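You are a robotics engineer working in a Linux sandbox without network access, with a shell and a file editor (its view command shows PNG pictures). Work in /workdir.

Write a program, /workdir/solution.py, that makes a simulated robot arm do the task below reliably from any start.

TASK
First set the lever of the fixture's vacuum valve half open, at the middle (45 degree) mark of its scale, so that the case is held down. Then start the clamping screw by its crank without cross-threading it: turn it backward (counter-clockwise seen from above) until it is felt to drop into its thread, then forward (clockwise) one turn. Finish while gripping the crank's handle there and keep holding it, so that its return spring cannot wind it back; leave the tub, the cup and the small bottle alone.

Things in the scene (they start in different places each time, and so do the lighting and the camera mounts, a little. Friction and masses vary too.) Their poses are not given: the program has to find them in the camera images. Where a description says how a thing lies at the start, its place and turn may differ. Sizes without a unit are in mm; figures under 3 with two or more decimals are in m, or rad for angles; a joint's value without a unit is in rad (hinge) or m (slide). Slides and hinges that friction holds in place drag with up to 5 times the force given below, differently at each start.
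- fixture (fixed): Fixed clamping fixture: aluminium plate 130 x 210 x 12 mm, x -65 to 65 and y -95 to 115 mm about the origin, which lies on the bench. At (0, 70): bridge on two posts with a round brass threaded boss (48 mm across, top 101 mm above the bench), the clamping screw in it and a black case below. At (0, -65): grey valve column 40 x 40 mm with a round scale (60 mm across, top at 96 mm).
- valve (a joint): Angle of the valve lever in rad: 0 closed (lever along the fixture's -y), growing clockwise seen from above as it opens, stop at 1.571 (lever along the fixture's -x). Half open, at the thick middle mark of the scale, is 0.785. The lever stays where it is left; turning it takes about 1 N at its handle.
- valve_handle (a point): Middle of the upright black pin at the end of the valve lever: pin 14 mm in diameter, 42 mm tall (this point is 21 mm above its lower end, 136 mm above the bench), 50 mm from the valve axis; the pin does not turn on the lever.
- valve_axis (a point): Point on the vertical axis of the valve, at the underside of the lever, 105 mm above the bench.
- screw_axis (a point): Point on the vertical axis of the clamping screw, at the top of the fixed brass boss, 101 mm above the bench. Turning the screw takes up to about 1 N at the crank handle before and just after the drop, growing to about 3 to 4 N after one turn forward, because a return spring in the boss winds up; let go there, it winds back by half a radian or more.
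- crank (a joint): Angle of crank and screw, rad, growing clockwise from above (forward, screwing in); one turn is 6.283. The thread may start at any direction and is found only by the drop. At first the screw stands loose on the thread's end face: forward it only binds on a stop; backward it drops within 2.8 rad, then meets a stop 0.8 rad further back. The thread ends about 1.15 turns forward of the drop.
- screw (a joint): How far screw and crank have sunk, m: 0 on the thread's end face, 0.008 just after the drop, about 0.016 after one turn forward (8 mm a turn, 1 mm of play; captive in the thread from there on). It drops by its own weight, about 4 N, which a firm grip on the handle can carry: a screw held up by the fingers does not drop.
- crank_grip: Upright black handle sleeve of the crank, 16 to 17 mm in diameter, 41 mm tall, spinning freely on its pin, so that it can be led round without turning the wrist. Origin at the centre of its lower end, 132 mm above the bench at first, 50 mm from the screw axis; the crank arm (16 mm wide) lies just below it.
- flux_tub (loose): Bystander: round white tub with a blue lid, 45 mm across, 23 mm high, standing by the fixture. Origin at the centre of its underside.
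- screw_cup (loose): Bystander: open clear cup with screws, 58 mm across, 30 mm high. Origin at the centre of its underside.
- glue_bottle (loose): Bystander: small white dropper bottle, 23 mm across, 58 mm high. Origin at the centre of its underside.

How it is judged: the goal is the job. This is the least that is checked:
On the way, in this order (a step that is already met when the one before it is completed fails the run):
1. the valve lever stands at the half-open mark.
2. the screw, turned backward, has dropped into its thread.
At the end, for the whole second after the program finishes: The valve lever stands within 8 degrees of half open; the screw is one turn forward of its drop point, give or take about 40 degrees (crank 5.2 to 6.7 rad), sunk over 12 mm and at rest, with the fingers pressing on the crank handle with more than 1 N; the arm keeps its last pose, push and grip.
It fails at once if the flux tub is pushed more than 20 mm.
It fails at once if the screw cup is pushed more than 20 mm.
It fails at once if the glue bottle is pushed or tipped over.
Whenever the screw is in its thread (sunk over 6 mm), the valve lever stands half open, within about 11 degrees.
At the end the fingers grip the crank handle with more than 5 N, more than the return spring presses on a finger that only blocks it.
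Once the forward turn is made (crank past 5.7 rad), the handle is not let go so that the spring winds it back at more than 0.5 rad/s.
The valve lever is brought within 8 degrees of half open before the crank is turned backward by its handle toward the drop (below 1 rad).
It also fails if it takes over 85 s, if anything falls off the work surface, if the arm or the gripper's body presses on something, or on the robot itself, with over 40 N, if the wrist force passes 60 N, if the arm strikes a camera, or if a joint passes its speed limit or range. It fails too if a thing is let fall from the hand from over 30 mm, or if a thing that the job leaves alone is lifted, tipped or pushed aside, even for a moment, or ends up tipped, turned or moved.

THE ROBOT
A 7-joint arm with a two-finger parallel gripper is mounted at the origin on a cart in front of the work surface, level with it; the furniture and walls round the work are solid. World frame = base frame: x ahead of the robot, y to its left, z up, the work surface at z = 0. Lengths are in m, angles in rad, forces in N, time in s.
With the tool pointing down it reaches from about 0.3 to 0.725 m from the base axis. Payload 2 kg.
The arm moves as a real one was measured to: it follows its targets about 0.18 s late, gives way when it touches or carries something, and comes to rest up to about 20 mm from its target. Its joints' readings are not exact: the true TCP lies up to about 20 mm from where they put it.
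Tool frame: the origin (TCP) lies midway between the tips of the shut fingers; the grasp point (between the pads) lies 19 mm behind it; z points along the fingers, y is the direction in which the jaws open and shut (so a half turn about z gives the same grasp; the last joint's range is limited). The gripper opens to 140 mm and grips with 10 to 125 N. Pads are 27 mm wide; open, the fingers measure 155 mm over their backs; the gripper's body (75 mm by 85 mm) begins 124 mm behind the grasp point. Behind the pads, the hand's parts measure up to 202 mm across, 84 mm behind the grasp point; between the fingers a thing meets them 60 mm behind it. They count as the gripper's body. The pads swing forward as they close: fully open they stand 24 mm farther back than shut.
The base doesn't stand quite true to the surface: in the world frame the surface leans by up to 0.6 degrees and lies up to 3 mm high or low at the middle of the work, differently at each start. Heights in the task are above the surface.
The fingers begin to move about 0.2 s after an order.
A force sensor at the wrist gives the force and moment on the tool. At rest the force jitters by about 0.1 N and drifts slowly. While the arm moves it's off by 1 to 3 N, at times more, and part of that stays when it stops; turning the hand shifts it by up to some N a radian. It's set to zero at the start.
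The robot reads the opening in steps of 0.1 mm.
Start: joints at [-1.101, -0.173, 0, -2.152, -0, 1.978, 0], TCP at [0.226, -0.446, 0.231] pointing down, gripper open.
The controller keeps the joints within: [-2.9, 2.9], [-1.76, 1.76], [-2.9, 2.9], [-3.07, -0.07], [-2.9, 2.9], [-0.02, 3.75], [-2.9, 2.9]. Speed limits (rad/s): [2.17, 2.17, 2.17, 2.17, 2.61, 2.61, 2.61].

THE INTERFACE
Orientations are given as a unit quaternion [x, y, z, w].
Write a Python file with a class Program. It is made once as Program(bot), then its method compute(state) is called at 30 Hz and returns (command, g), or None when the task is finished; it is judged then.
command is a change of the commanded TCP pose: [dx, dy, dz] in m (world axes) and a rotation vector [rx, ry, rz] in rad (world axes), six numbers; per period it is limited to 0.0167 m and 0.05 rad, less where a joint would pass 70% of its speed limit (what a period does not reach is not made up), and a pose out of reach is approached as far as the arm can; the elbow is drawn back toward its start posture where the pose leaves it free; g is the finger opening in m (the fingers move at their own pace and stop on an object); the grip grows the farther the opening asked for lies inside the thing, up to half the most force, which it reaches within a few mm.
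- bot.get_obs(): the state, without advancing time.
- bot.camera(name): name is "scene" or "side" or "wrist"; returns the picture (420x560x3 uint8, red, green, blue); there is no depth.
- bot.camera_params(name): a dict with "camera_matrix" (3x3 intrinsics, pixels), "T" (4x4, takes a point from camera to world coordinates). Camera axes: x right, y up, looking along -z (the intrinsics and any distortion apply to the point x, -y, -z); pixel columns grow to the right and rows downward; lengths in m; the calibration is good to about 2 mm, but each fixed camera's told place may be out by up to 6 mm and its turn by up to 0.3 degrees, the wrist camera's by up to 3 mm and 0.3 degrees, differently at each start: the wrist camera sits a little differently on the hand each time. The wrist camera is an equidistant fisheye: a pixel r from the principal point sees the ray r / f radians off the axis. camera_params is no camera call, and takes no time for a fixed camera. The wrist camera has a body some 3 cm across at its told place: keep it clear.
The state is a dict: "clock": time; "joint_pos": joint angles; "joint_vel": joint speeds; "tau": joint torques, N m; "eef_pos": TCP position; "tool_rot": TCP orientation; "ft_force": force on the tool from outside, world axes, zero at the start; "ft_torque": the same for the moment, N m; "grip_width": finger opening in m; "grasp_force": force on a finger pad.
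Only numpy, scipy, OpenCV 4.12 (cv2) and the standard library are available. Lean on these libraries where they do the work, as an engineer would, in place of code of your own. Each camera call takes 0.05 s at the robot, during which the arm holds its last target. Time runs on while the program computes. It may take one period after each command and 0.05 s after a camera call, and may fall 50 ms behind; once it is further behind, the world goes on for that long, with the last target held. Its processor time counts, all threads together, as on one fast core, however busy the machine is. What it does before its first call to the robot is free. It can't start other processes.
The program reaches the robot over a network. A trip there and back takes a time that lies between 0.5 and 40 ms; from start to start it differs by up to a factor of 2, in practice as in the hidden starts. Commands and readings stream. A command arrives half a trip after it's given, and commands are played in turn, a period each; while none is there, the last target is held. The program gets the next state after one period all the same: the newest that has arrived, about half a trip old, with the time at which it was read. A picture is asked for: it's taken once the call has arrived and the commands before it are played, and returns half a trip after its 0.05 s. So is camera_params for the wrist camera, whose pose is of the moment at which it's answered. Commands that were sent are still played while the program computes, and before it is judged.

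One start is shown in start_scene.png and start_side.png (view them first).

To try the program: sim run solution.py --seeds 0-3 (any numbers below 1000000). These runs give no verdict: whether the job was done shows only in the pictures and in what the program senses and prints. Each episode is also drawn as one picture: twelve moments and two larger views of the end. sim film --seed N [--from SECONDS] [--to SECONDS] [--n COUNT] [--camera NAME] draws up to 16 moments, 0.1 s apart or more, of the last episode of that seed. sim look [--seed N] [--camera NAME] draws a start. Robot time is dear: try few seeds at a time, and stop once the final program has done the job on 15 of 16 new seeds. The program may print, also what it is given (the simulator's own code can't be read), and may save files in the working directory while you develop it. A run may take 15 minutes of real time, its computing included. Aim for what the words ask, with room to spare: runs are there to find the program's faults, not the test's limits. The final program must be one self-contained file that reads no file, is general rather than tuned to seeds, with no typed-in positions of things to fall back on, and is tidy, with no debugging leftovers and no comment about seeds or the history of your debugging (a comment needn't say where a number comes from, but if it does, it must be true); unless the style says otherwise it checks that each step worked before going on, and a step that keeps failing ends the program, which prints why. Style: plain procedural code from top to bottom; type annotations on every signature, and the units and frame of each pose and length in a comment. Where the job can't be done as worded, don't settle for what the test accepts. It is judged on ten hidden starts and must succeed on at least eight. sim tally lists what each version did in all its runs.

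View /workdir/start_scene.png

View /workdir/start_side.png

```bash
cd /workdir; ls -la; sim --help; sim run --help; sim look --help; sim film --help; nproc; python3 -c "import cv2,scipy,sys;print(cv2.__version__,scipy.__version__,sys.version)"
```

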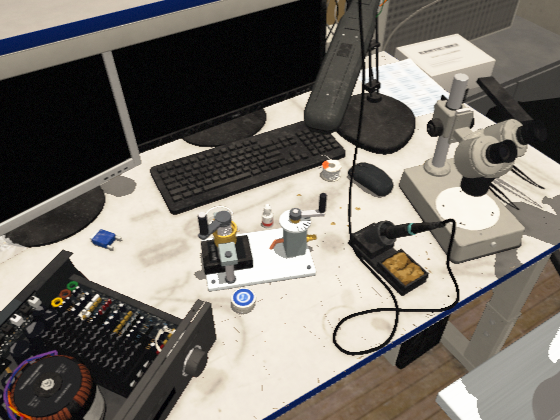

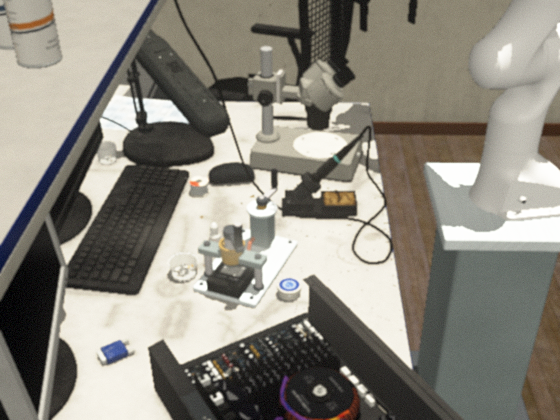

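```text
total 800
drwxr-xr-x  3 agent agent   4096 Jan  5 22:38 .
drwxr-xr-x 23 root  root    4096 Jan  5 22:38 ..
drwxr-xr-x  2 agent agent   4096 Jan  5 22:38 pics
-rw-r--r--  1 agent agent 389134 Jan  1  1970 start_scene.png
-rw-r--r--  1 agent agent 412433 Jan  1  1970 start_side.png
usage: sim [-h] {run,look,film,tally} ...

positional arguments:
  {run,look,film,tally}

options:
  -h, --help            show this help message and exit
usage: sim run [-h] [--seeds SEEDS] [--film] program

positional arguments:
  program

options:
  -h, --help     show this help message and exit
  --seeds SEEDS
  --film
usage: sim look [-h] [--seed SEED] [--camera CAMERA]

options:
  -h, --help       show this help message and exit
  --seed SEED
  --camera CAMERA
usage: sim film [-h] [--seed SEED] [--from START] [--to STOP] [--n N]
                [--camera CAMERA]

options:
  -h, --help       show this help message and exit
  --seed SEED
  --from START
  --to STOP
  --n N
  --camera CAMERA
4
4.12.0 1.16.1 3.13.15 (main, Aug  5 2026, 12:25:43) [GCC 15.3.0]
```

```bash
cd /workdir; for s in 1 2 3; do sim look --seed $s; done; sim look --seed 1 --camera wrist; ls pics; sim tally
```

```text
picture: /workdir/pics/look_1.png
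picture: /workdir/pics/look_2.png
picture: /workdir/pics/look_3.png
picture: /workdir/pics/look_4.png
look_1.png
look_2.png
look_3.png
look_4.png
no runs yet
```

View /workdir/pics/look_1.png

View /workdir/pics/look_2.png

View /workdir/pics/look_3.png

View /workdir/pics/look_4.png

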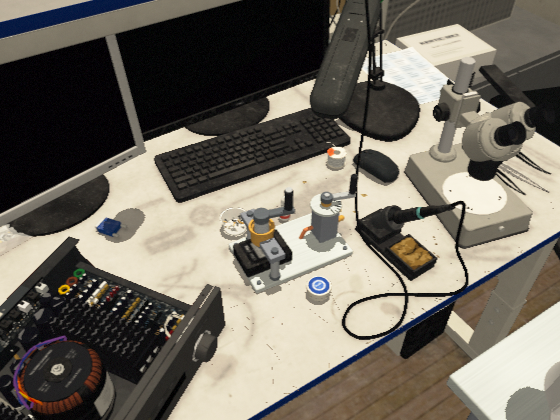

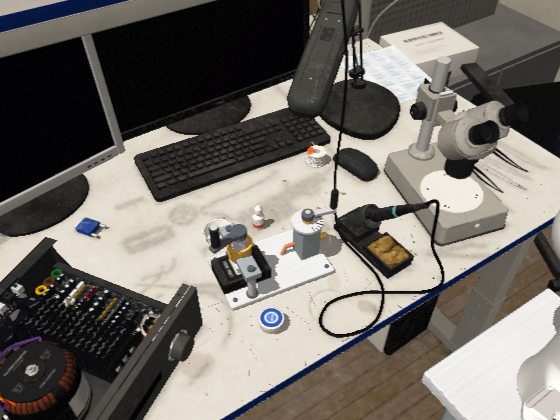

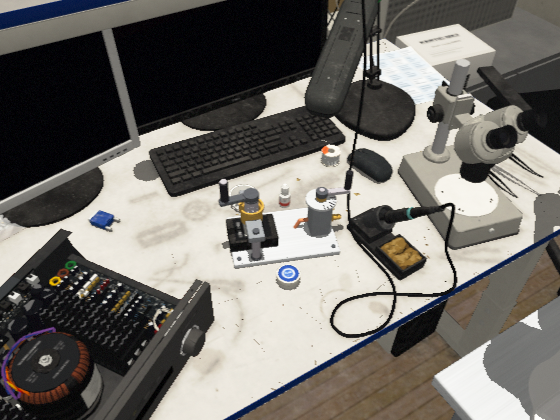

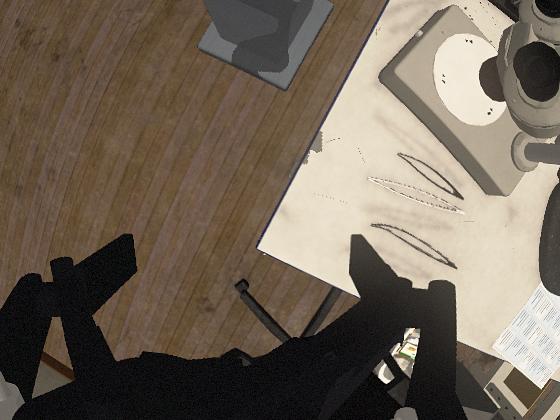

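```bash
cd /workdir; mkdir -p data; cat > p0.py <<'E'
import numpy as np, pickle, time
class Program:
    def __init__(s,bot): s.bot=bot
    def compute(s,st):
        d={'st':st}
        for n in ('scene','side','wrist'):
            d[n]=(s.bot.camera(n),s.bot.camera_params(n))
            print(n,d[n][1])
        print(st)
        pickle.dump(d,open('data/p0_%d.pkl'%(time.time()*1000%1e8),'wb'))
        return None
E
sim run p0.py --seeds 1; ls data
```

```text
seed 1: ran (1.52 s)
  peaks (forces smoothed over 0.04 s; joint_speed as a share of its limit): {'wrist_N': 0.07, 'joint_speed': 0.0}
  printed:
    scene {'camera_matrix': array([[542.7635026 ,   0.        , 277.11023101],
           [  0.        , 542.7635026 , 219.46900142],
           [  0.        ,   0.        ,   1.        ]]), 'T': array([[-5.35976893e-01,  6.06339814e-01, -5.87435783e-01,
            -6.21958185e-02],
           [-8.44232647e-01, -3.84876333e-01,  3.73016683e-01,
             6.26667930e-01],
           [ 8.47360446e-05,  6.95860789e-01,  7.18176688e-01,
             8.06375794e-01],
           [ 0.00000000e+00,  0.00000000e+00,  0.00000000e+00,
             1.00000000e+00]])}
    side {'camera_matrix': array([[705.04255434,   0.        , 279.04576355],
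           [  0.        , 705.04255434, 212.13860573],
           [  0.        ,   0.        ,   1.        ]]), 'T': array([[-0.99989251,  0.00957268, -0.01110575,  0.47035362],
           [-0.01455712, -0.55772119,  0.8299007 ,  1.34951277],
           [ 0.00175047,  0.82997316,  0.55780059,  0.85182988],
           [ 0.        ,  0.        ,  0.        ,  1.        ]])}
    wrist {'camera_matrix': array([[338.99665481,   0.        , 281.02055268],
           [  0.        , 338.99665481, 210.72412686],
           [  0.        ,   0.        ,   1.        ]]), 'T': array([[ 0.89127982, -0.4441059 , -0.09159825,  0.21806721],
           [ 0.45345186,  0.87232129,  0.1828578 , -0.37250947],
           [-0.00130512, -0.20451286,  0.97886301,  0.45297775],
           [ 0.        ,  0.        ,  0.        ,  1.        ]])}
    {'clock': 0.0, 'joint_pos': array([-1.10099954e+00, -1.67919030e-01,  4.54364930e-07, -2.15111818e+00,
            6.73677313e-07,  1.97851825e+00, -1.12957704e-06]), 'joint_vel': array([-0.00288607, -0.00072515,  0.00414116,  0.00248392,  0.00235249,
            0.00310456,  0.00134368]), 'tau': array([  0.19491468, -26.3459978 ,   0.03103021,  24.26649287,
             0.666782  ,   2.63825007,  -0.0280782 ]), 'eef_pos': array([ 0.22624221, -0.44561191,  0.22874108]), 'tool_rot': array([ 0.8522612 , -0.52311124, -0.00199453, -0.00122455]), 'ft_force': array([0., 0., 0.]), 'ft_torque': array([ 0.0020677 , -0.00473081,  0.00139966]), 'grasp_force': 0.0, 'grip_width': 0.139932}
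1 run
p0_14665236.pkl
```

```bash
cd /workdir; cat > g.py <<'E'
import numpy as np, pickle, cv2, glob
from scipy.spatial.transform import Rotation as R
np.set_printoptions(precision=4,suppress=True,linewidth=160)
def ray(p,uv,fish=False):
    K=p['camera_matrix'];x=(uv[0]-K[0,2])/K[0,0];y=(uv[1]-K[1,2])/K[1,1]
    if fish:
        r=np.hypot(x,y);d=np.array([x/r*np.sin(r),-y/r*np.sin(r),-np.cos(r)])
    else: d=np.array([x,-y,-1]);d/=np.linalg.norm(d)
    return p['T'][:3,3],p['T'][:3,:3]@d
def tri(rs):
    A=sum(np.eye(3)-np.outer(d,d) for o,d in rs);b=sum((np.eye(3)-np.outer(d,d))@o for o,d in rs)
    x=np.linalg.solve(A,b);return x,[round(np.linalg.norm(np.cross(x-o,d)),4) for o,d in rs]
def onz(r,z): return r[0]+r[1]*(z-r[0][2])/r[1][2]
E
python3 -c "
from g import *
d=pickle.load(open(glob.glob('data/p0*')[0],'rb'))
cv2.imwrite('pics/a.png',cv2.resize(np.vstack([d['scene'][0],d['side'][0]])[...,::-1],None,fx=2,fy=2,interpolation=cv2.INTER_CUBIC))
Rt=R.from_quat(d['st']['tool_rot']).as_matrix();T=d['wrist'][1]['T'];print(Rt,Rt.T@(T[:3,3]-d['st']['eef_pos']),Rt.T@T[:3,:3],sep='\n')
"
```

View /workdir/pics/a.png

```text
[[ 0.4527 -0.8917 -0.0021]
 [-0.8916 -0.4527  0.0042]
 [-0.0047 -0.     -1.    ]]
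[-0.0699 -0.0258 -0.2239]
[[-0.0008 -0.9779 -0.2091]
 [-1.      0.0011 -0.0011]
 [ 0.0013  0.2091 -0.9779]]
```

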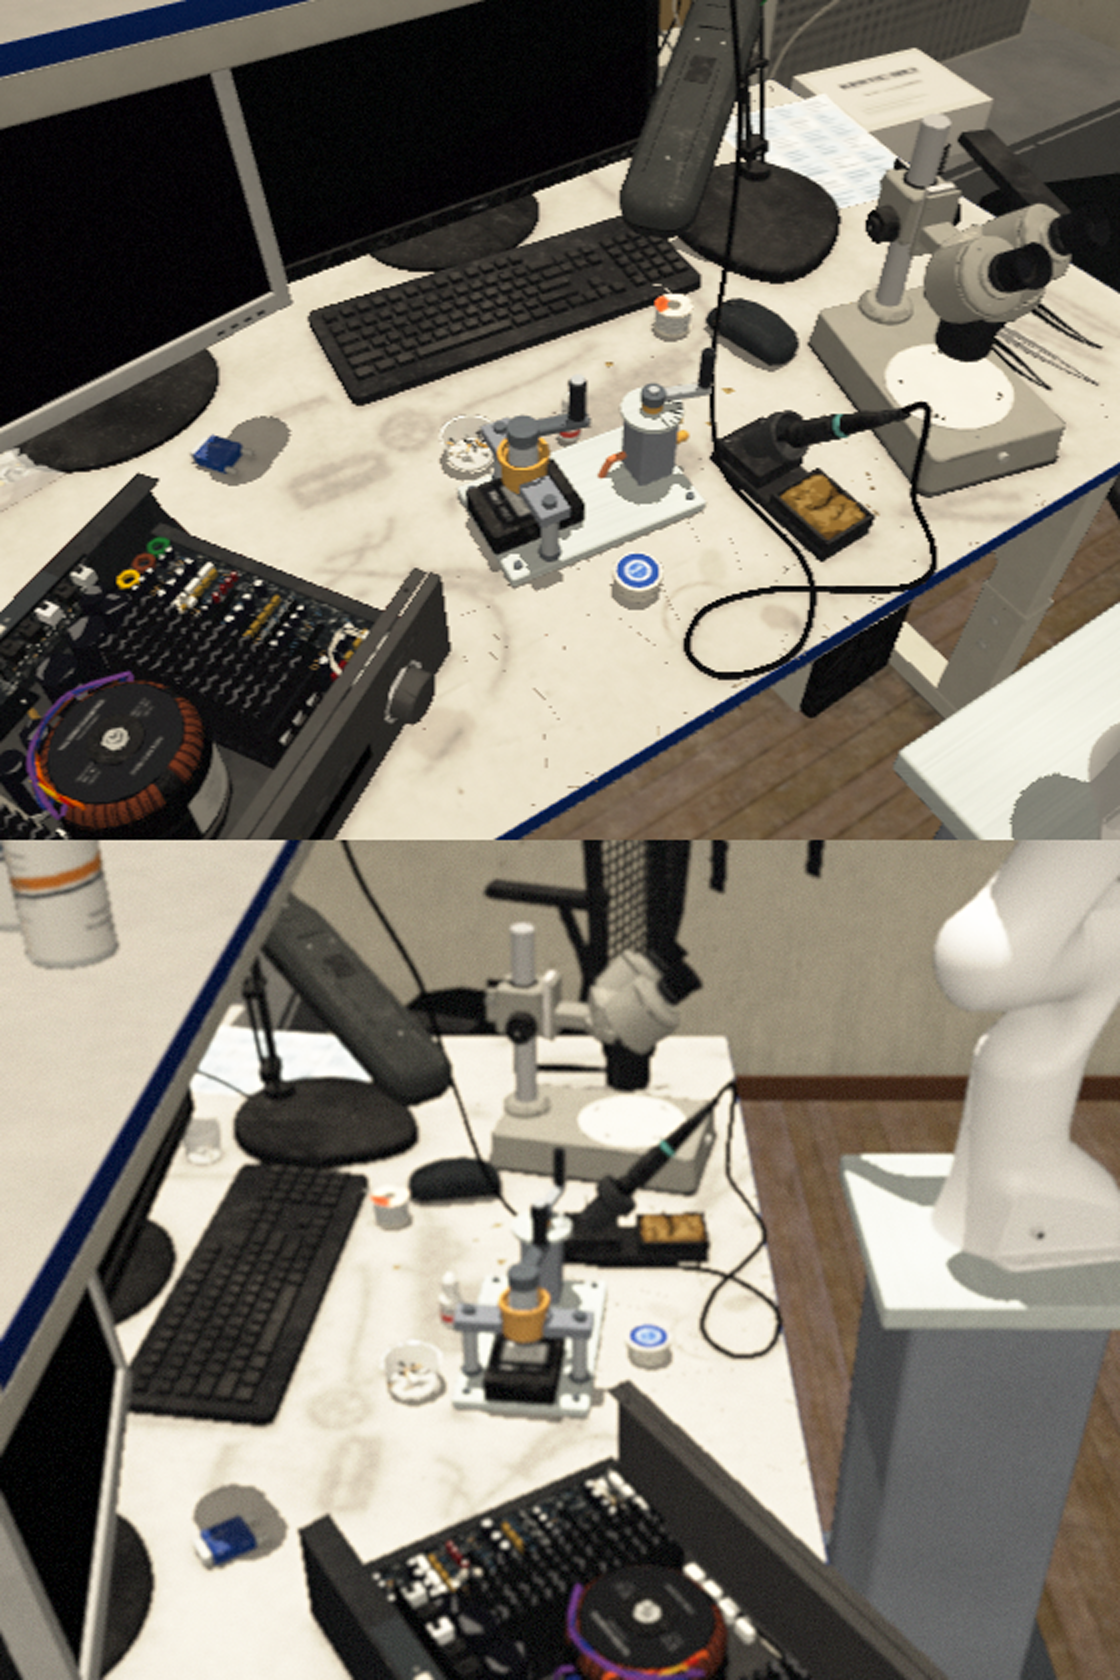

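```bash
cd /workdir; python3 -c "
from g import *
d=pickle.load(open(glob.glob('data/p0*')[0],'rb'))
A,B=d['scene'][1],d['side'][1]
for n,a,b in [('screwtop',(522,428),(523,1272)),('crankpin top',(577,381),(541,1208)),('valvepin top',(709,351),(559,1150)),('micro post',(936,120),(522,927)),('eyepiece',(1030,265),(685,985)),('eyepiece2',(1105,225),(675,955)),('lamp tip',(655,225),(430,1095)),('iron end',(922,405),(735,1085)),('amp corner',(425,572),(622,1385)),('cable low',(715,440),(520,1215)),('tub',(638,570),(649,1335))]:
  print(n,*tri([ray(A,np.array(a)/2-.25),ray(B,(np.array(b)-[0,840])/2-.25)]))
# cable
for b in [(470,1150),(435,1030),(400,950),(350,850)]:
  best=min((tri([ray(A,np.array([np.interp(v,[0,100,200,300,400],[733,742,733,722,713]),v])/2),ray(B,(np.array(b)-[0,840])/2)]) for v in range(-200,440,2)),key=lambda t:t[1][0]);print(best)
# shelf edge
for b in [(295,850),(10,1330)]:
  best=min((tri([ray(A,np.array([u,75-u*75/300])/2),ray(B,(np.array(b)-[0,840])/2)]) for u in range(-600,1200,2)),key=lambda t:t[1][0]);print(best)
"
```

```text
screwtop [0.5164 0.293  0.1329] [np.float64(0.0006), np.float64(0.0006)]
crankpin top [0.5021 0.246  0.174 ] [np.float64(0.0013), np.float64(0.0013)]
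valvepin top [0.4866 0.1134 0.1593] [np.float64(0.0003), np.float64(0.0003)]
micro post [ 0.5321 -0.1785  0.2804] [np.float64(0.0019), np.float64(0.0019)]
eyepiece [ 0.3526 -0.1157  0.2435] [np.float64(0.0031), np.float64(0.0031)]
eyepiece2 [ 0.3583 -0.2225  0.2384] [np.float64(0.0053), np.float64(0.0053)]
lamp tip [0.6172 0.0823 0.2051] [np.float64(0.0012), np.float64(0.0012)]
iron end [0.3078 0.0426 0.199 ] [np.float64(0.0012), np.float64(0.0012)]
amp corner [0.4307 0.4348 0.1189] [np.float64(0.0013), np.float64(0.0013)]
cable low [0.5147 0.066  0.029 ] [np.float64(0.0252), np.float64(0.0252)]
tub [0.3968 0.2471 0.0293] [np.float64(0.0002), np.float64(0.0002)]
(array([0.5843, 0.0126, 0.1019]), [np.float64(0.0005), np.float64(0.0005)])
(array([ 0.6184, -0.0136,  0.2306]), [np.float64(0.0003), np.float64(0.0003)])
(array([ 0.6524, -0.0343,  0.3098]), [np.float64(0.0001), np.float64(0.0001)])
(array([ 0.698 , -0.0477,  0.4094]), [np.float64(0.0004), np.float64(0.0004)])
(array([0.7298, 0.067 , 0.4451]), [np.float64(0.0001), np.float64(0.0001)])
(array([0.7469, 0.7966, 0.4381]), [np.float64(0.0001), np.float64(0.0001)])
```

```bash
cd /workdir; cat > p1.py <<'E'
import numpy as np, pickle, time, cv2
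from scipy.spatial.transform import Rotation as R
def ray(p,uv):
    K=p['camera_matrix'];x=(uv[0]-K[0,2])/K[0,0];y=(uv[1]-K[1,2])/K[1,1]
    d=np.array([x,-y,-1]);d/=np.linalg.norm(d)
    return p['T'][:3,3],p['T'][:3,:3]@d
def onz(r,z): return r[0]+r[1]*(z-r[0][2])/r[1][2]
def down(yaw): return R.from_euler('z',yaw)*R.from_euler('x',np.pi)
class Program:
    def __init__(s,bot):
        s.bot=bot;s.log=[];s.pics=[];s.st=bot.get_obs();s.p=s.st['eef_pos'].copy();s.r=R.from_quat(s.st['tool_rot']);s.g=.14;s.gen=s.run()
    def compute(s,st):
        s.st=st
        c=next(s.gen,None)
        if c is None: pickle.dump((s.log,s.pics),open('data/p1_%d.pkl'%(time.time()*1000%1e9),'wb'))
        return c
    def send(s,p,r):
        c=np.r_[p-s.p,(r*s.r.inv()).as_rotvec()];s.p=p.copy();s.r=r;s.log.append((s.st,p.copy(),r.as_quat()));return c,s.g
    def move(s,p,r,T,w=0):
        p0,r0=s.p.copy(),s.r;n=int(T*30);rv=(r*r0.inv()).as_rotvec()
        for i in range(1,n+1+int(w*30)):
            a=min(i/n,1);a=a*a*(3-2*a);yield s.send(p0+(np.array(p)-p0)*a,R.from_rotvec(rv*a)*r0)
    def snap(s,n):
        s.pics.append((n,s.bot.camera(n),s.bot.camera_params(n),s.bot.get_obs()));return s.pics[-1]
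    def run(s):
        c=[]
        for n in('scene','side'):
            _,im,p,_=s.snap(n)
            m=cv2.inRange(cv2.cvtColor(im,cv2.COLOR_RGB2HSV),(12,110,80),(28,255,255))
            k,l,stt,ce=cv2.connectedComponentsWithStats(cv2.dilate(m,np.ones((3,3))))
            c.append([(onz(ray(p,ce[i]),.09),stt[i,4]) for i in range(1,k) if stt[i,4]>80])
        prs=sorted(((np.linalg.norm(a[0]-b[0]),tuple((a[0]+b[0])/2),a[1],b[1]) for a in c[0] for b in c[1]))
        print(prs[:3]);b=np.array(prs[0][1])
        yield from s.move(s.p*[1,1,0]+[0,0,.38],s.r,1)
        yield from s.move([.42,-.1,.39],down(-.4),1.5)
        yield from s.move([b[0],b[1]-.06,.37],down(0),1.5)
        yield from s.move([b[0]+.03,b[1]-.07,.25],down(0),1,.7)
        for n in('wrist','scene','side'): s.snap(n)
        yield from s.move([b[0]-.06,b[1]-.07,.22],down(0),1,.7)
        s.snap('wrist')
        s.g=.05
        yield from s.move([b[0]+.03,b[1],.22],down(0),1,.7)
        s.snap('wrist')
        if CIRC:
            c=s.p-[.05,0,0];s.g=.016
            for a in np.linspace(0,2*np.pi,270): yield s.send(c+.05*np.array([np.cos(a),np.sin(a),0]),s.r)
            yield from s.move(s.p,s.r,.5)
            s.snap('wrist')
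            yield from s.move(s.p+[0,0,.015],s.r,1,.3)
            yield from s.move(s.p-[0,0,.015],s.r,1,.3)
CIRC=True
E
sim run p1.py --seeds 1; sed -i 's/CIRC=True/CIRC=False/' p1.py;  sim run p1.py --seeds 2-3; ls data
```

```text
seed 1: ran (23.14 s)
  peaks (forces smoothed over 0.04 s; joint_speed as a share of its limit): {'wrist_N': 1.85, 'joint_speed': 0.27}
  printed:
    [(np.float64(0.007103082375024936), (np.float64(0.514324660788291), np.float64(0.29992270282651134), np.float64(0.08999999999999997)), np.int32(485), np.int32(547)), (np.float64(0.018644052408409797), (np.float64(0.5716254860041535), np.float64(0.626853740663059), np.float64(0.08999999999999986)), np.int32(148), np.int32(140)), (np.float64(0.02435384543284184), (np.float64(0.527330320171463), np.float64(0.5825735340482692), np.float64(0.08999999999999997)), np.int32(118), np.int32(118))]
seed 1 drawn, picture: /workdir/pics/film_2_1.png
1 run
seed 2: ran (10.89 s)
  peaks (forces smoothed over 0.04 s; joint_speed as a share of its limit): {'wrist_N': 4.24, 'joint_speed': 0.61}
  printed:
    [(np.float64(0.009884583595644165), (np.float64(0.5729115649435497), np.float64(0.6324904025348016), np.float64(0.08999999999999997)), np.int32(143), np.int32(137)), (np.float64(0.01498308041188724), (np.float64(0.5282583106410316), np.float64(0.5888629846221822), np.float64(0.08999999999999997)), np.int32(107), np.int32(122)), (np.float64(0.03796079031550984), (np.float64(0.47946385701077393), np.float64(0.3344572180536237), np.float64(0.08999999999999997)), np.int32(428), np.int32(429))]
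seed 3: ran (10.94 s)
  peaks (forces smoothed over 0.04 s; joint_speed as a share of its limit): {'wrist_N': 1.85, 'joint_speed': 0.3}
  printed:
    [(np.float64(0.01009034682393523), (np.float64(0.5515488276771265), np.float64(0.2804890117591433), np.float64(0.08999999999999997)), np.int32(417), np.int32(409)), (np.float64(0.020839278547544065), (np.float64(0.570960618885394), np.float64(0.6249388555821496), np.float64(0.08999999999999997)), np.int32(146), np.int32(117)), (np.float64(0.02400907406481527), (np.float64(0.5260749431402698), np.float64(0.5810290463644364), np.float64(0.08999999999999997)), np.int32(109), np.int32(101))]
seed 2 drawn, picture: /workdir/pics/film_4_2.png
seed 3 drawn, picture: /workdir/pics/film_4_3.png
2 run
p0_14665236.pkl
p1_215226134.pkl
p1_215256825.pkl
p1_215260410.pkl
```

```bash
cd /workdir; python3 -c "
from g import *
rows=[]
for f in sorted(glob.glob('data/p1*')):
  log,pics=pickle.load(open(f,'rb'))
  w=[p for p in pics if p[0]=='wrist']
  for n,im,p,st in w:
    Rt=R.from_quat(st['tool_rot']).as_matrix();T=p['T'];print(st['eef_pos'],R.from_matrix(Rt@np.diag([1,-1,-1])).as_rotvec(),Rt.T@(T[:3,3]-st['eef_pos']))
  rows.append(np.hstack([p[1] for p in w[:3]]))
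cv2.imwrite('pics/a.png',np.vstack(rows)[...,::-1])
cv2.imwrite('pics/b.png',cv2.resize(np.vstack([rows[0][20:300,100:480],rows[2][20:300,100:480]]),None,fx=3,fy=3,interpolation=cv2.INTER_CUBIC)[...,::-1])
log,pics=pickle.load(open(sorted(glob.glob('data/p1*'))[0],'rb'))
for st,p,q in log[::8]: print('%.2f'%st['clock'],p,(st['eef_pos']-p)*1000,(R.from_quat(st['tool_rot'])*R.from_quat(q).inv()).as_rotvec(),st['ft_force'].round(2),round(st['grip_width'],4))
"; python3 -c "import matplotlib"
```

View /workdir/pics/a.png

View /workdir/pics/b.png

```text
[0.5417 0.2307 0.2471] [-0.0002  0.018  -0.01  ] [-0.0699 -0.0258 -0.2239]
[0.456  0.2267 0.2188] [-0.0162  0.0141  0.0202] [-0.0699 -0.0258 -0.2239]
[0.5455 0.3022 0.2157] [ 0.0173 -0.0128  0.0158] [-0.0699 -0.0258 -0.2239]
[0.5482 0.2952 0.2164] [-0.0028 -0.0247  0.0195] [-0.0699 -0.0258 -0.2239]
[0.58   0.2104 0.246 ] [-0.0049  0.0157 -0.0153] [-0.0699 -0.0258 -0.2239]
[0.4938 0.2071 0.2183] [-0.019   0.0129  0.0062] [-0.0699 -0.0258 -0.2239]
[0.5829 0.2824 0.2159] [ 0.016  -0.0138  0.0157] [-0.0699 -0.0258 -0.2239]
[0.5724 0.4138 0.2534] [-0.0095  0.0041 -0.0421] [-0.0699 -0.0258 -0.2239]
[0.4837 0.4116 0.2233] [-0.0185  0.0041 -0.0156] [-0.0699 -0.0258 -0.2239]
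[0.5726 0.4829 0.2239] [ 0.0056 -0.017  -0.037 ] [-0.0699 -0.0258 -0.2239]
0.00 [ 0.2262 -0.4456  0.2292] [ 0.     0.    -0.493] [0. 0. 0.] [0. 0. 0.] 0.1399
0.40 [ 0.2262 -0.4456  0.2614] [  0.1208  -0.2409 -32.3758] [-0.0006 -0.0003 -0.    ] [-0.07  0.27 -0.52] 0.1399
0.67 [ 0.2262 -0.4456  0.3194] [  1.9707  -3.8878 -63.8069] [-0.0043 -0.0022 -0.    ] [-0.34  0.17 -2.24] 0.1399
0.93 [ 0.2262 -0.4456  0.3688] [  1.7106  -3.3616 -50.3957] [-0.01   -0.0051  0.    ] [-0.81  0.21 -0.27] 0.1399
1.20 [ 0.2287 -0.4412  0.3801] [ -1.4584  -6.398  -11.8381] [-0.0186 -0.0095 -0.0089] [0.04 0.29 0.75] 0.1399
1.47 [ 0.2553 -0.3938  0.3815] [-25.2357 -49.8426  -3.3932] [-0.0165 -0.0085 -0.0966] [-0.95 -0.33 -0.65] 0.1399
1.73 [ 0.3007 -0.3128  0.3838] [-33.8552 -89.5681  -4.4112] [-0.004   0.001  -0.1618] [-0.61 -0.71 -1.  ] 0.1399
2.00 [ 0.3518 -0.2217  0.3865] [-31.1576 -92.5464  -0.4493] [-0.0032 -0.0004 -0.1684] [ 0.23  0.3  -0.74] 0.1399
2.27 [ 0.3955 -0.1436  0.3887] [-25.9644 -73.865    1.0949] [-0.0104 -0.0066 -0.1266] [1.65 0.75 0.95] 0.1399
2.53 [ 0.4189 -0.102   0.3899] [-14.2099 -38.0975  -1.443 ] [-0.0142 -0.0056 -0.0578] [0.24 2.36 0.15] 0.1399
2.80 [ 0.4246 -0.0835  0.389 ] [ -8.6411 -19.4044  -1.812 ] [-0.0168 -0.0029 -0.0097] [0.09 1.09 0.5 ] 0.1399
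3.07 [ 0.4417 -0.0218  0.3854] [-20.4642 -60.8631  -0.1928] [-0.0125  0.0002 -0.0512] [-0.71 -1.18 -0.32] 0.1399
3.33 [0.4656 0.0643 0.3803] [-29.4915 -81.9797   1.4459] [-0.0112  0.006  -0.0783] [-0.96 -0.29 -1.34] 0.1399
3.60 [0.4899 0.1518 0.3752] [-32.1628 -79.2884   1.7282] [-0.0141 -0.0003 -0.0794] [ 0.13  0.09 -1.92] 0.1399
3.87 [0.5082 0.2178 0.3713] [-30.2673 -59.3568   0.8373] [-0.0078 -0.0021 -0.0572] [-0.43  1.   -1.21] 0.1399
4.13 [0.5144 0.2399 0.3696] [-17.0944 -21.3961  -1.788 ] [-0.0057 -0.0026 -0.0094] [0.55 1.66 0.13] 0.1399
4.40 [0.5208 0.2378 0.3441] [-12.0116   2.3525  18.3361] [0.0037 0.003  0.0151] [0.1  1.33 0.91] 0.1399
4.67 [0.5323 0.2339 0.2981] [-13.3409   3.4412  45.5494] [0.0088 0.0083 0.0049] [ 0.73 -0.11  0.43] 0.1399
4.93 [0.5421 0.2307 0.2589] [-9.7628  4.4409 36.5203] [ 0.0095  0.0119 -0.0029] [-0.14  0.3  -0.27] 0.1399
5.20 [0.5443 0.2299 0.25  ] [-4.2507  1.8914  5.6546] [ 0.0073  0.0184 -0.0082] [ 0.23  0.53 -0.74] 0.1399
5.47 [0.5443 0.2299 0.25  ] [-3.2317  1.1592 -2.0423] [ 0.0047  0.0201 -0.0096] [0.01 0.37 0.23] 0.1399
5.73 [0.5443 0.2299 0.25  ] [-2.9238  1.2859 -2.5624] [ 0.0018  0.0187 -0.0092] [-0.06  0.64  0.21] 0.1399
6.22 [0.535  0.2299 0.2469] [6.8508 0.7001 0.005 ] [-0.0015  0.0176 -0.0099] [-0.12  0.59  0.17] 0.1399
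6.49 [0.5038 0.2299 0.2365] [32.7059  1.2684  6.3708] [-0.0068  0.0175 -0.0047] [ 1.31 -0.01 -0.3 ] 0.1399
6.76 [0.4701 0.2299 0.2253] [38.275   2.9682  6.5269] [-0.0136  0.0199  0.0095] [0.7  0.27 0.4 ] 0.1399
7.03 [0.4543 0.2299 0.22  ] [19.5507  1.9369  2.794 ] [-0.0171  0.0195  0.0208] [-0.3   0.39 -0.02] 0.1399
7.29 [0.4543 0.2299 0.22  ] [ 2.6321 -1.9329 -0.813 ] [-0.0202  0.0146  0.023 ] [-0.29 -0.07 -0.17] 0.1399
7.56 [0.4543 0.2299 0.22  ] [ 1.9882 -3.6636 -1.2261] [-0.0183  0.0134  0.0202] [-0.05  0.35  0.03] 0.1399
7.92 [0.4568 0.2319 0.22  ] [-0.888  -5.0262 -1.2031] [-0.0159  0.0142  0.0202] [0.03 0.37 0.2 ] 0.1399
8.18 [0.4818 0.2513 0.22  ] [-24.5228 -22.1778  -0.7364] [-0.0124  0.0093  0.0187] [ 0.18  0.07 -0.33] 0.1136
8.45 [0.5169 0.2786 0.22  ] [-43.9247 -30.6667   2.172 ] [ 0.0017 -0.0004  0.0161] [ 0.29  0.28 -0.24] 0.0505
8.72 [0.5418 0.298  0.22  ] [-30.5087 -19.4401   0.7636] [ 0.0159 -0.0141  0.0162] [ 0.08  0.5  -0.47] 0.05
8.98 [0.5443 0.2999 0.22  ] [-5.1158 -0.5496 -5.044 ] [ 0.0211 -0.0138  0.0166] [ 0.68  0.8  -0.32] 0.05
9.25 [0.5443 0.2999 0.22  ] [ 0.4392  2.5678 -5.5899] [ 0.0199 -0.0109  0.0162] [0.33 0.38 0.21] 0.05
9.52 [0.5443 0.2999 0.22  ] [ 1.052  2.45  -4.278] [ 0.0182 -0.0124  0.016 ] [0.11 0.51 0.05] 0.05
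9.88 [0.5437 0.3081 0.22  ] [ 1.7343 -5.591  -4.2463] [ 0.0164 -0.0133  0.0163] [0.25 0.23 0.02] 0.0476
10.14 [0.5413 0.3171 0.22  ] [ 1.8723 -6.9748 -2.9987] [ 0.0168 -0.0143  0.0172] [ 0.78 -0.07  0.47] 0.016
10.41 [0.5373 0.3255 0.22  ] [ 3.0248 -5.6159 -3.3179] [ 0.017  -0.0138  0.0177] [ 0.36  0.18 -0.06] 0.016
10.68 [0.5318 0.333  0.22  ] [ 4.8064 -4.8429 -3.5812] [ 0.0167 -0.0134  0.0178] [ 0.03  0.1  -0.04] 0.016
10.94 [0.525  0.3394 0.22  ] [ 6.6539 -3.428  -3.633 ] [ 0.0162 -0.0132  0.018 ] [0.41 0.87 0.27] 0.016
11.21 [0.5171 0.3444 0.22  ] [ 9.4948 -1.0776 -3.7328] [ 0.0155 -0.0126  0.0182] [0.17 0.25 0.31] 0.016
11.47 [0.5084 0.3479 0.22  ] [13.2125  2.2041 -3.8741] [ 0.0146 -0.0117  0.0185] [ 0.55  0.09 -0.39] 0.016
11.74 [0.4993 0.3497 0.22  ] [17.4815  6.2553 -4.3533] [ 0.0132 -0.0103  0.0188] [0.63 0.22 0.01] 0.016
12.01 [0.49   0.3497 0.22  ] [18.6374  8.1012 -5.3333] [ 0.0089 -0.0065  0.0192] [ 1.06 -0.15 -0.21] 0.016
12.28 [0.4808 0.3481 0.22  ] [17.6637  8.3493 -4.4409] [ 0.004  -0.0038  0.0196] [ 0.27  0.83 -0.12] 0.016
12.54 [0.4721 0.3447 0.22  ] [16.0863  8.0907 -3.8871] [-0.0018 -0.0003  0.0199] [-0.02  0.65  0.46] 0.016
12.81 [0.4641 0.3398 0.22  ] [14.302  7.679 -3.552] [-0.0077  0.0033  0.0202] [ 0.14  0.72 -0.13] 0.016
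13.07 [0.4573 0.3335 0.22  ] [12.3031  7.1512 -3.1359] [-0.0133  0.0067  0.02  ] [0.17 1.01 0.06] 0.016
13.34 [0.4517 0.326  0.22  ] [10.0282  6.6239 -2.7173] [-0.0184  0.0099  0.0174] [ 0.81  0.37 -0.22] 0.016
13.61 [0.4476 0.3176 0.22  ] [ 8.1921  6.6387 -2.4316] [-0.0213  0.0108  0.012 ] [ 0.32  0.17 -0.21] 0.016
13.88 [0.4451 0.3086 0.22  ] [ 6.4914  6.9875 -2.3925] [-0.0226  0.0103  0.004 ] [ 0.56  0.55 -0.11] 0.016
14.14 [0.4443 0.2993 0.22  ] [ 4.3686  7.4921 -2.3054] [-0.0233  0.01   -0.0059] [0.25 0.68 0.14] 0.016
14.41 [0.4453 0.2901 0.22  ] [ 2.0034  8.0085 -2.2221] [-0.0234  0.01   -0.0128] [-0.07  0.87  0.  ] 0.016
14.68 [0.448  0.2811 0.22  ] [-0.265   8.1927 -2.1703] [-0.0229  0.0103 -0.013 ] [ 0.52  0.72 -0.07] 0.016
14.94 [0.4523 0.2728 0.22  ] [-2.5647  8.3599 -2.1351] [-0.0221  0.0108 -0.0125] [-0.34  0.44 -0.26] 0.016
15.21 [0.4581 0.2655 0.22  ] [-4.1621  7.4462 -2.1153] [-0.0212  0.0111 -0.0125] [-0.08  0.21 -0.58] 0.016
15.47 [0.4651 0.2594 0.22  ] [-6.1283  5.8244 -2.0233] [-0.02    0.0106 -0.0128] [0.25 0.1  0.26] 0.016
15.74 [0.4731 0.2546 0.22  ] [-9.2165  3.4701 -1.8396] [-0.0184  0.0092 -0.0128] [-0.07  1.1  -0.52] 0.016
16.01 [0.4819 0.2515 0.22  ] [-13.2273   0.3794  -1.5666] [-0.0164  0.0066 -0.0127] [ 0.08 -0.02  0.11] 0.016
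16.27 [0.4911 0.25   0.22  ] [-17.2673  -2.8715  -1.1967] [-0.0146  0.0039 -0.0125] [ 0.04  0.96 -0.13] 0.016
16.54 [0.5004 0.2503 0.22  ] [-17.5207  -4.461   -1.1548] [-0.0138  0.0012 -0.0124] [-0.28  0.39 -0.12] 0.016
16.81 [0.5096 0.2523 0.22  ] [-16.2594  -5.6318  -1.7036] [-0.0132 -0.0019 -0.0123] [-0.11  0.53 -0.2 ] 0.016
17.07 [0.5181 0.256  0.22  ] [-14.3879  -6.8287  -1.9693] [-0.0121 -0.0061 -0.0123] [ 0.03  0.31 -0.37] 0.016
17.34 [0.5259 0.2611 0.22  ] [-11.9963  -7.9974  -2.2273] [-0.0108 -0.011  -0.0125] [ 0.13 -0.06 -1.17] 0.016
17.61 [0.5325 0.2677 0.22  ] [-8.7939 -9.6818 -2.5505] [-0.0093 -0.0162 -0.0125] [-0.39  0.59  0.06] 0.016
17.88 [0.5379 0.2753 0.22  ] [ -4.974  -11.6223  -2.8978] [-0.0074 -0.0216 -0.0106] [0.65 0.4  0.31] 0.016
18.14 [0.5417 0.2839 0.22  ] [ -1.7768 -11.8121  -3.2428] [-0.0049 -0.0263 -0.0036] [0.49 0.31 0.03] 0.016
18.41 [0.5438 0.2929 0.22  ] [  0.4026 -12.8602  -3.3683] [-0.0041 -0.0263  0.0047] [0.61 0.06 0.02] 0.016
18.68 [0.5443 0.2999 0.22  ] [  2.5844 -11.5468  -3.3445] [-0.0031 -0.0256  0.0143] [ 0.6  -0.19 -0.05] 0.016
18.94 [0.5443 0.2999 0.22  ] [ 3.544  -4.9904 -3.6729] [-0.0027 -0.0249  0.0194] [0.23 0.22 0.04] 0.016
19.29 [0.5443 0.2999 0.2204] [ 3.8942 -4.6782 -3.9422] [-0.0028 -0.0247  0.0195] [ 0.41  0.01 -0.08] 0.016
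19.56 [0.5443 0.2999 0.2246] [ 3.8488 -4.7108 -7.4814] [-0.0031 -0.0243  0.0195] [ 0.35 -0.06 -0.23] 0.016
19.82 [0.5443 0.2999 0.2304] [ 4.1653 -4.5705 -9.4685] [-0.0035 -0.0236  0.0193] [ 0.52 -0.02 -0.12] 0.016
20.09 [0.5443 0.2999 0.2346] [ 4.7939 -4.2649 -8.1516] [-0.0036 -0.0235  0.0191] [-0.06  0.53 -0.44] 0.016
20.36 [0.5443 0.2999 0.235 ] [ 5.2994 -4.0136 -4.9399] [-0.0035 -0.0237  0.019 ] [-0.02  0.61 -0.26] 0.016
20.62 [0.5443 0.2999 0.2343] [ 5.346  -3.9934 -3.8441] [-0.0035 -0.0237  0.019 ] [ 0.25  0.32 -0.47] 0.016
20.89 [0.5443 0.2999 0.2297] [ 5.3398 -3.9986  0.7002] [-0.0036 -0.0237  0.019 ] [ 0.19  0.36 -0.3 ] 0.016
21.16 [0.5443 0.2999 0.2239] [ 5.0236 -4.173   4.3551] [-0.0052 -0.0206  0.019 ] [ 0.49  0.41 -0.36] 0.016
21.43 [0.5443 0.2999 0.2202] [ 4.2529 -4.5956  2.947 ] [-0.0091 -0.0134  0.0191] [0.28 0.42 0.16] 0.016
21.69 [0.5443 0.2999 0.22  ] [ 3.7881 -4.8574  0.163 ] [-0.0114 -0.0092  0.0191] [0.22 0.59 0.23] 0.016
Traceback (most recent call last):
  File "<string>", line 1, in <module>
    import matplotlib
ModuleNotFoundError: No module named 'matplotlib'
```

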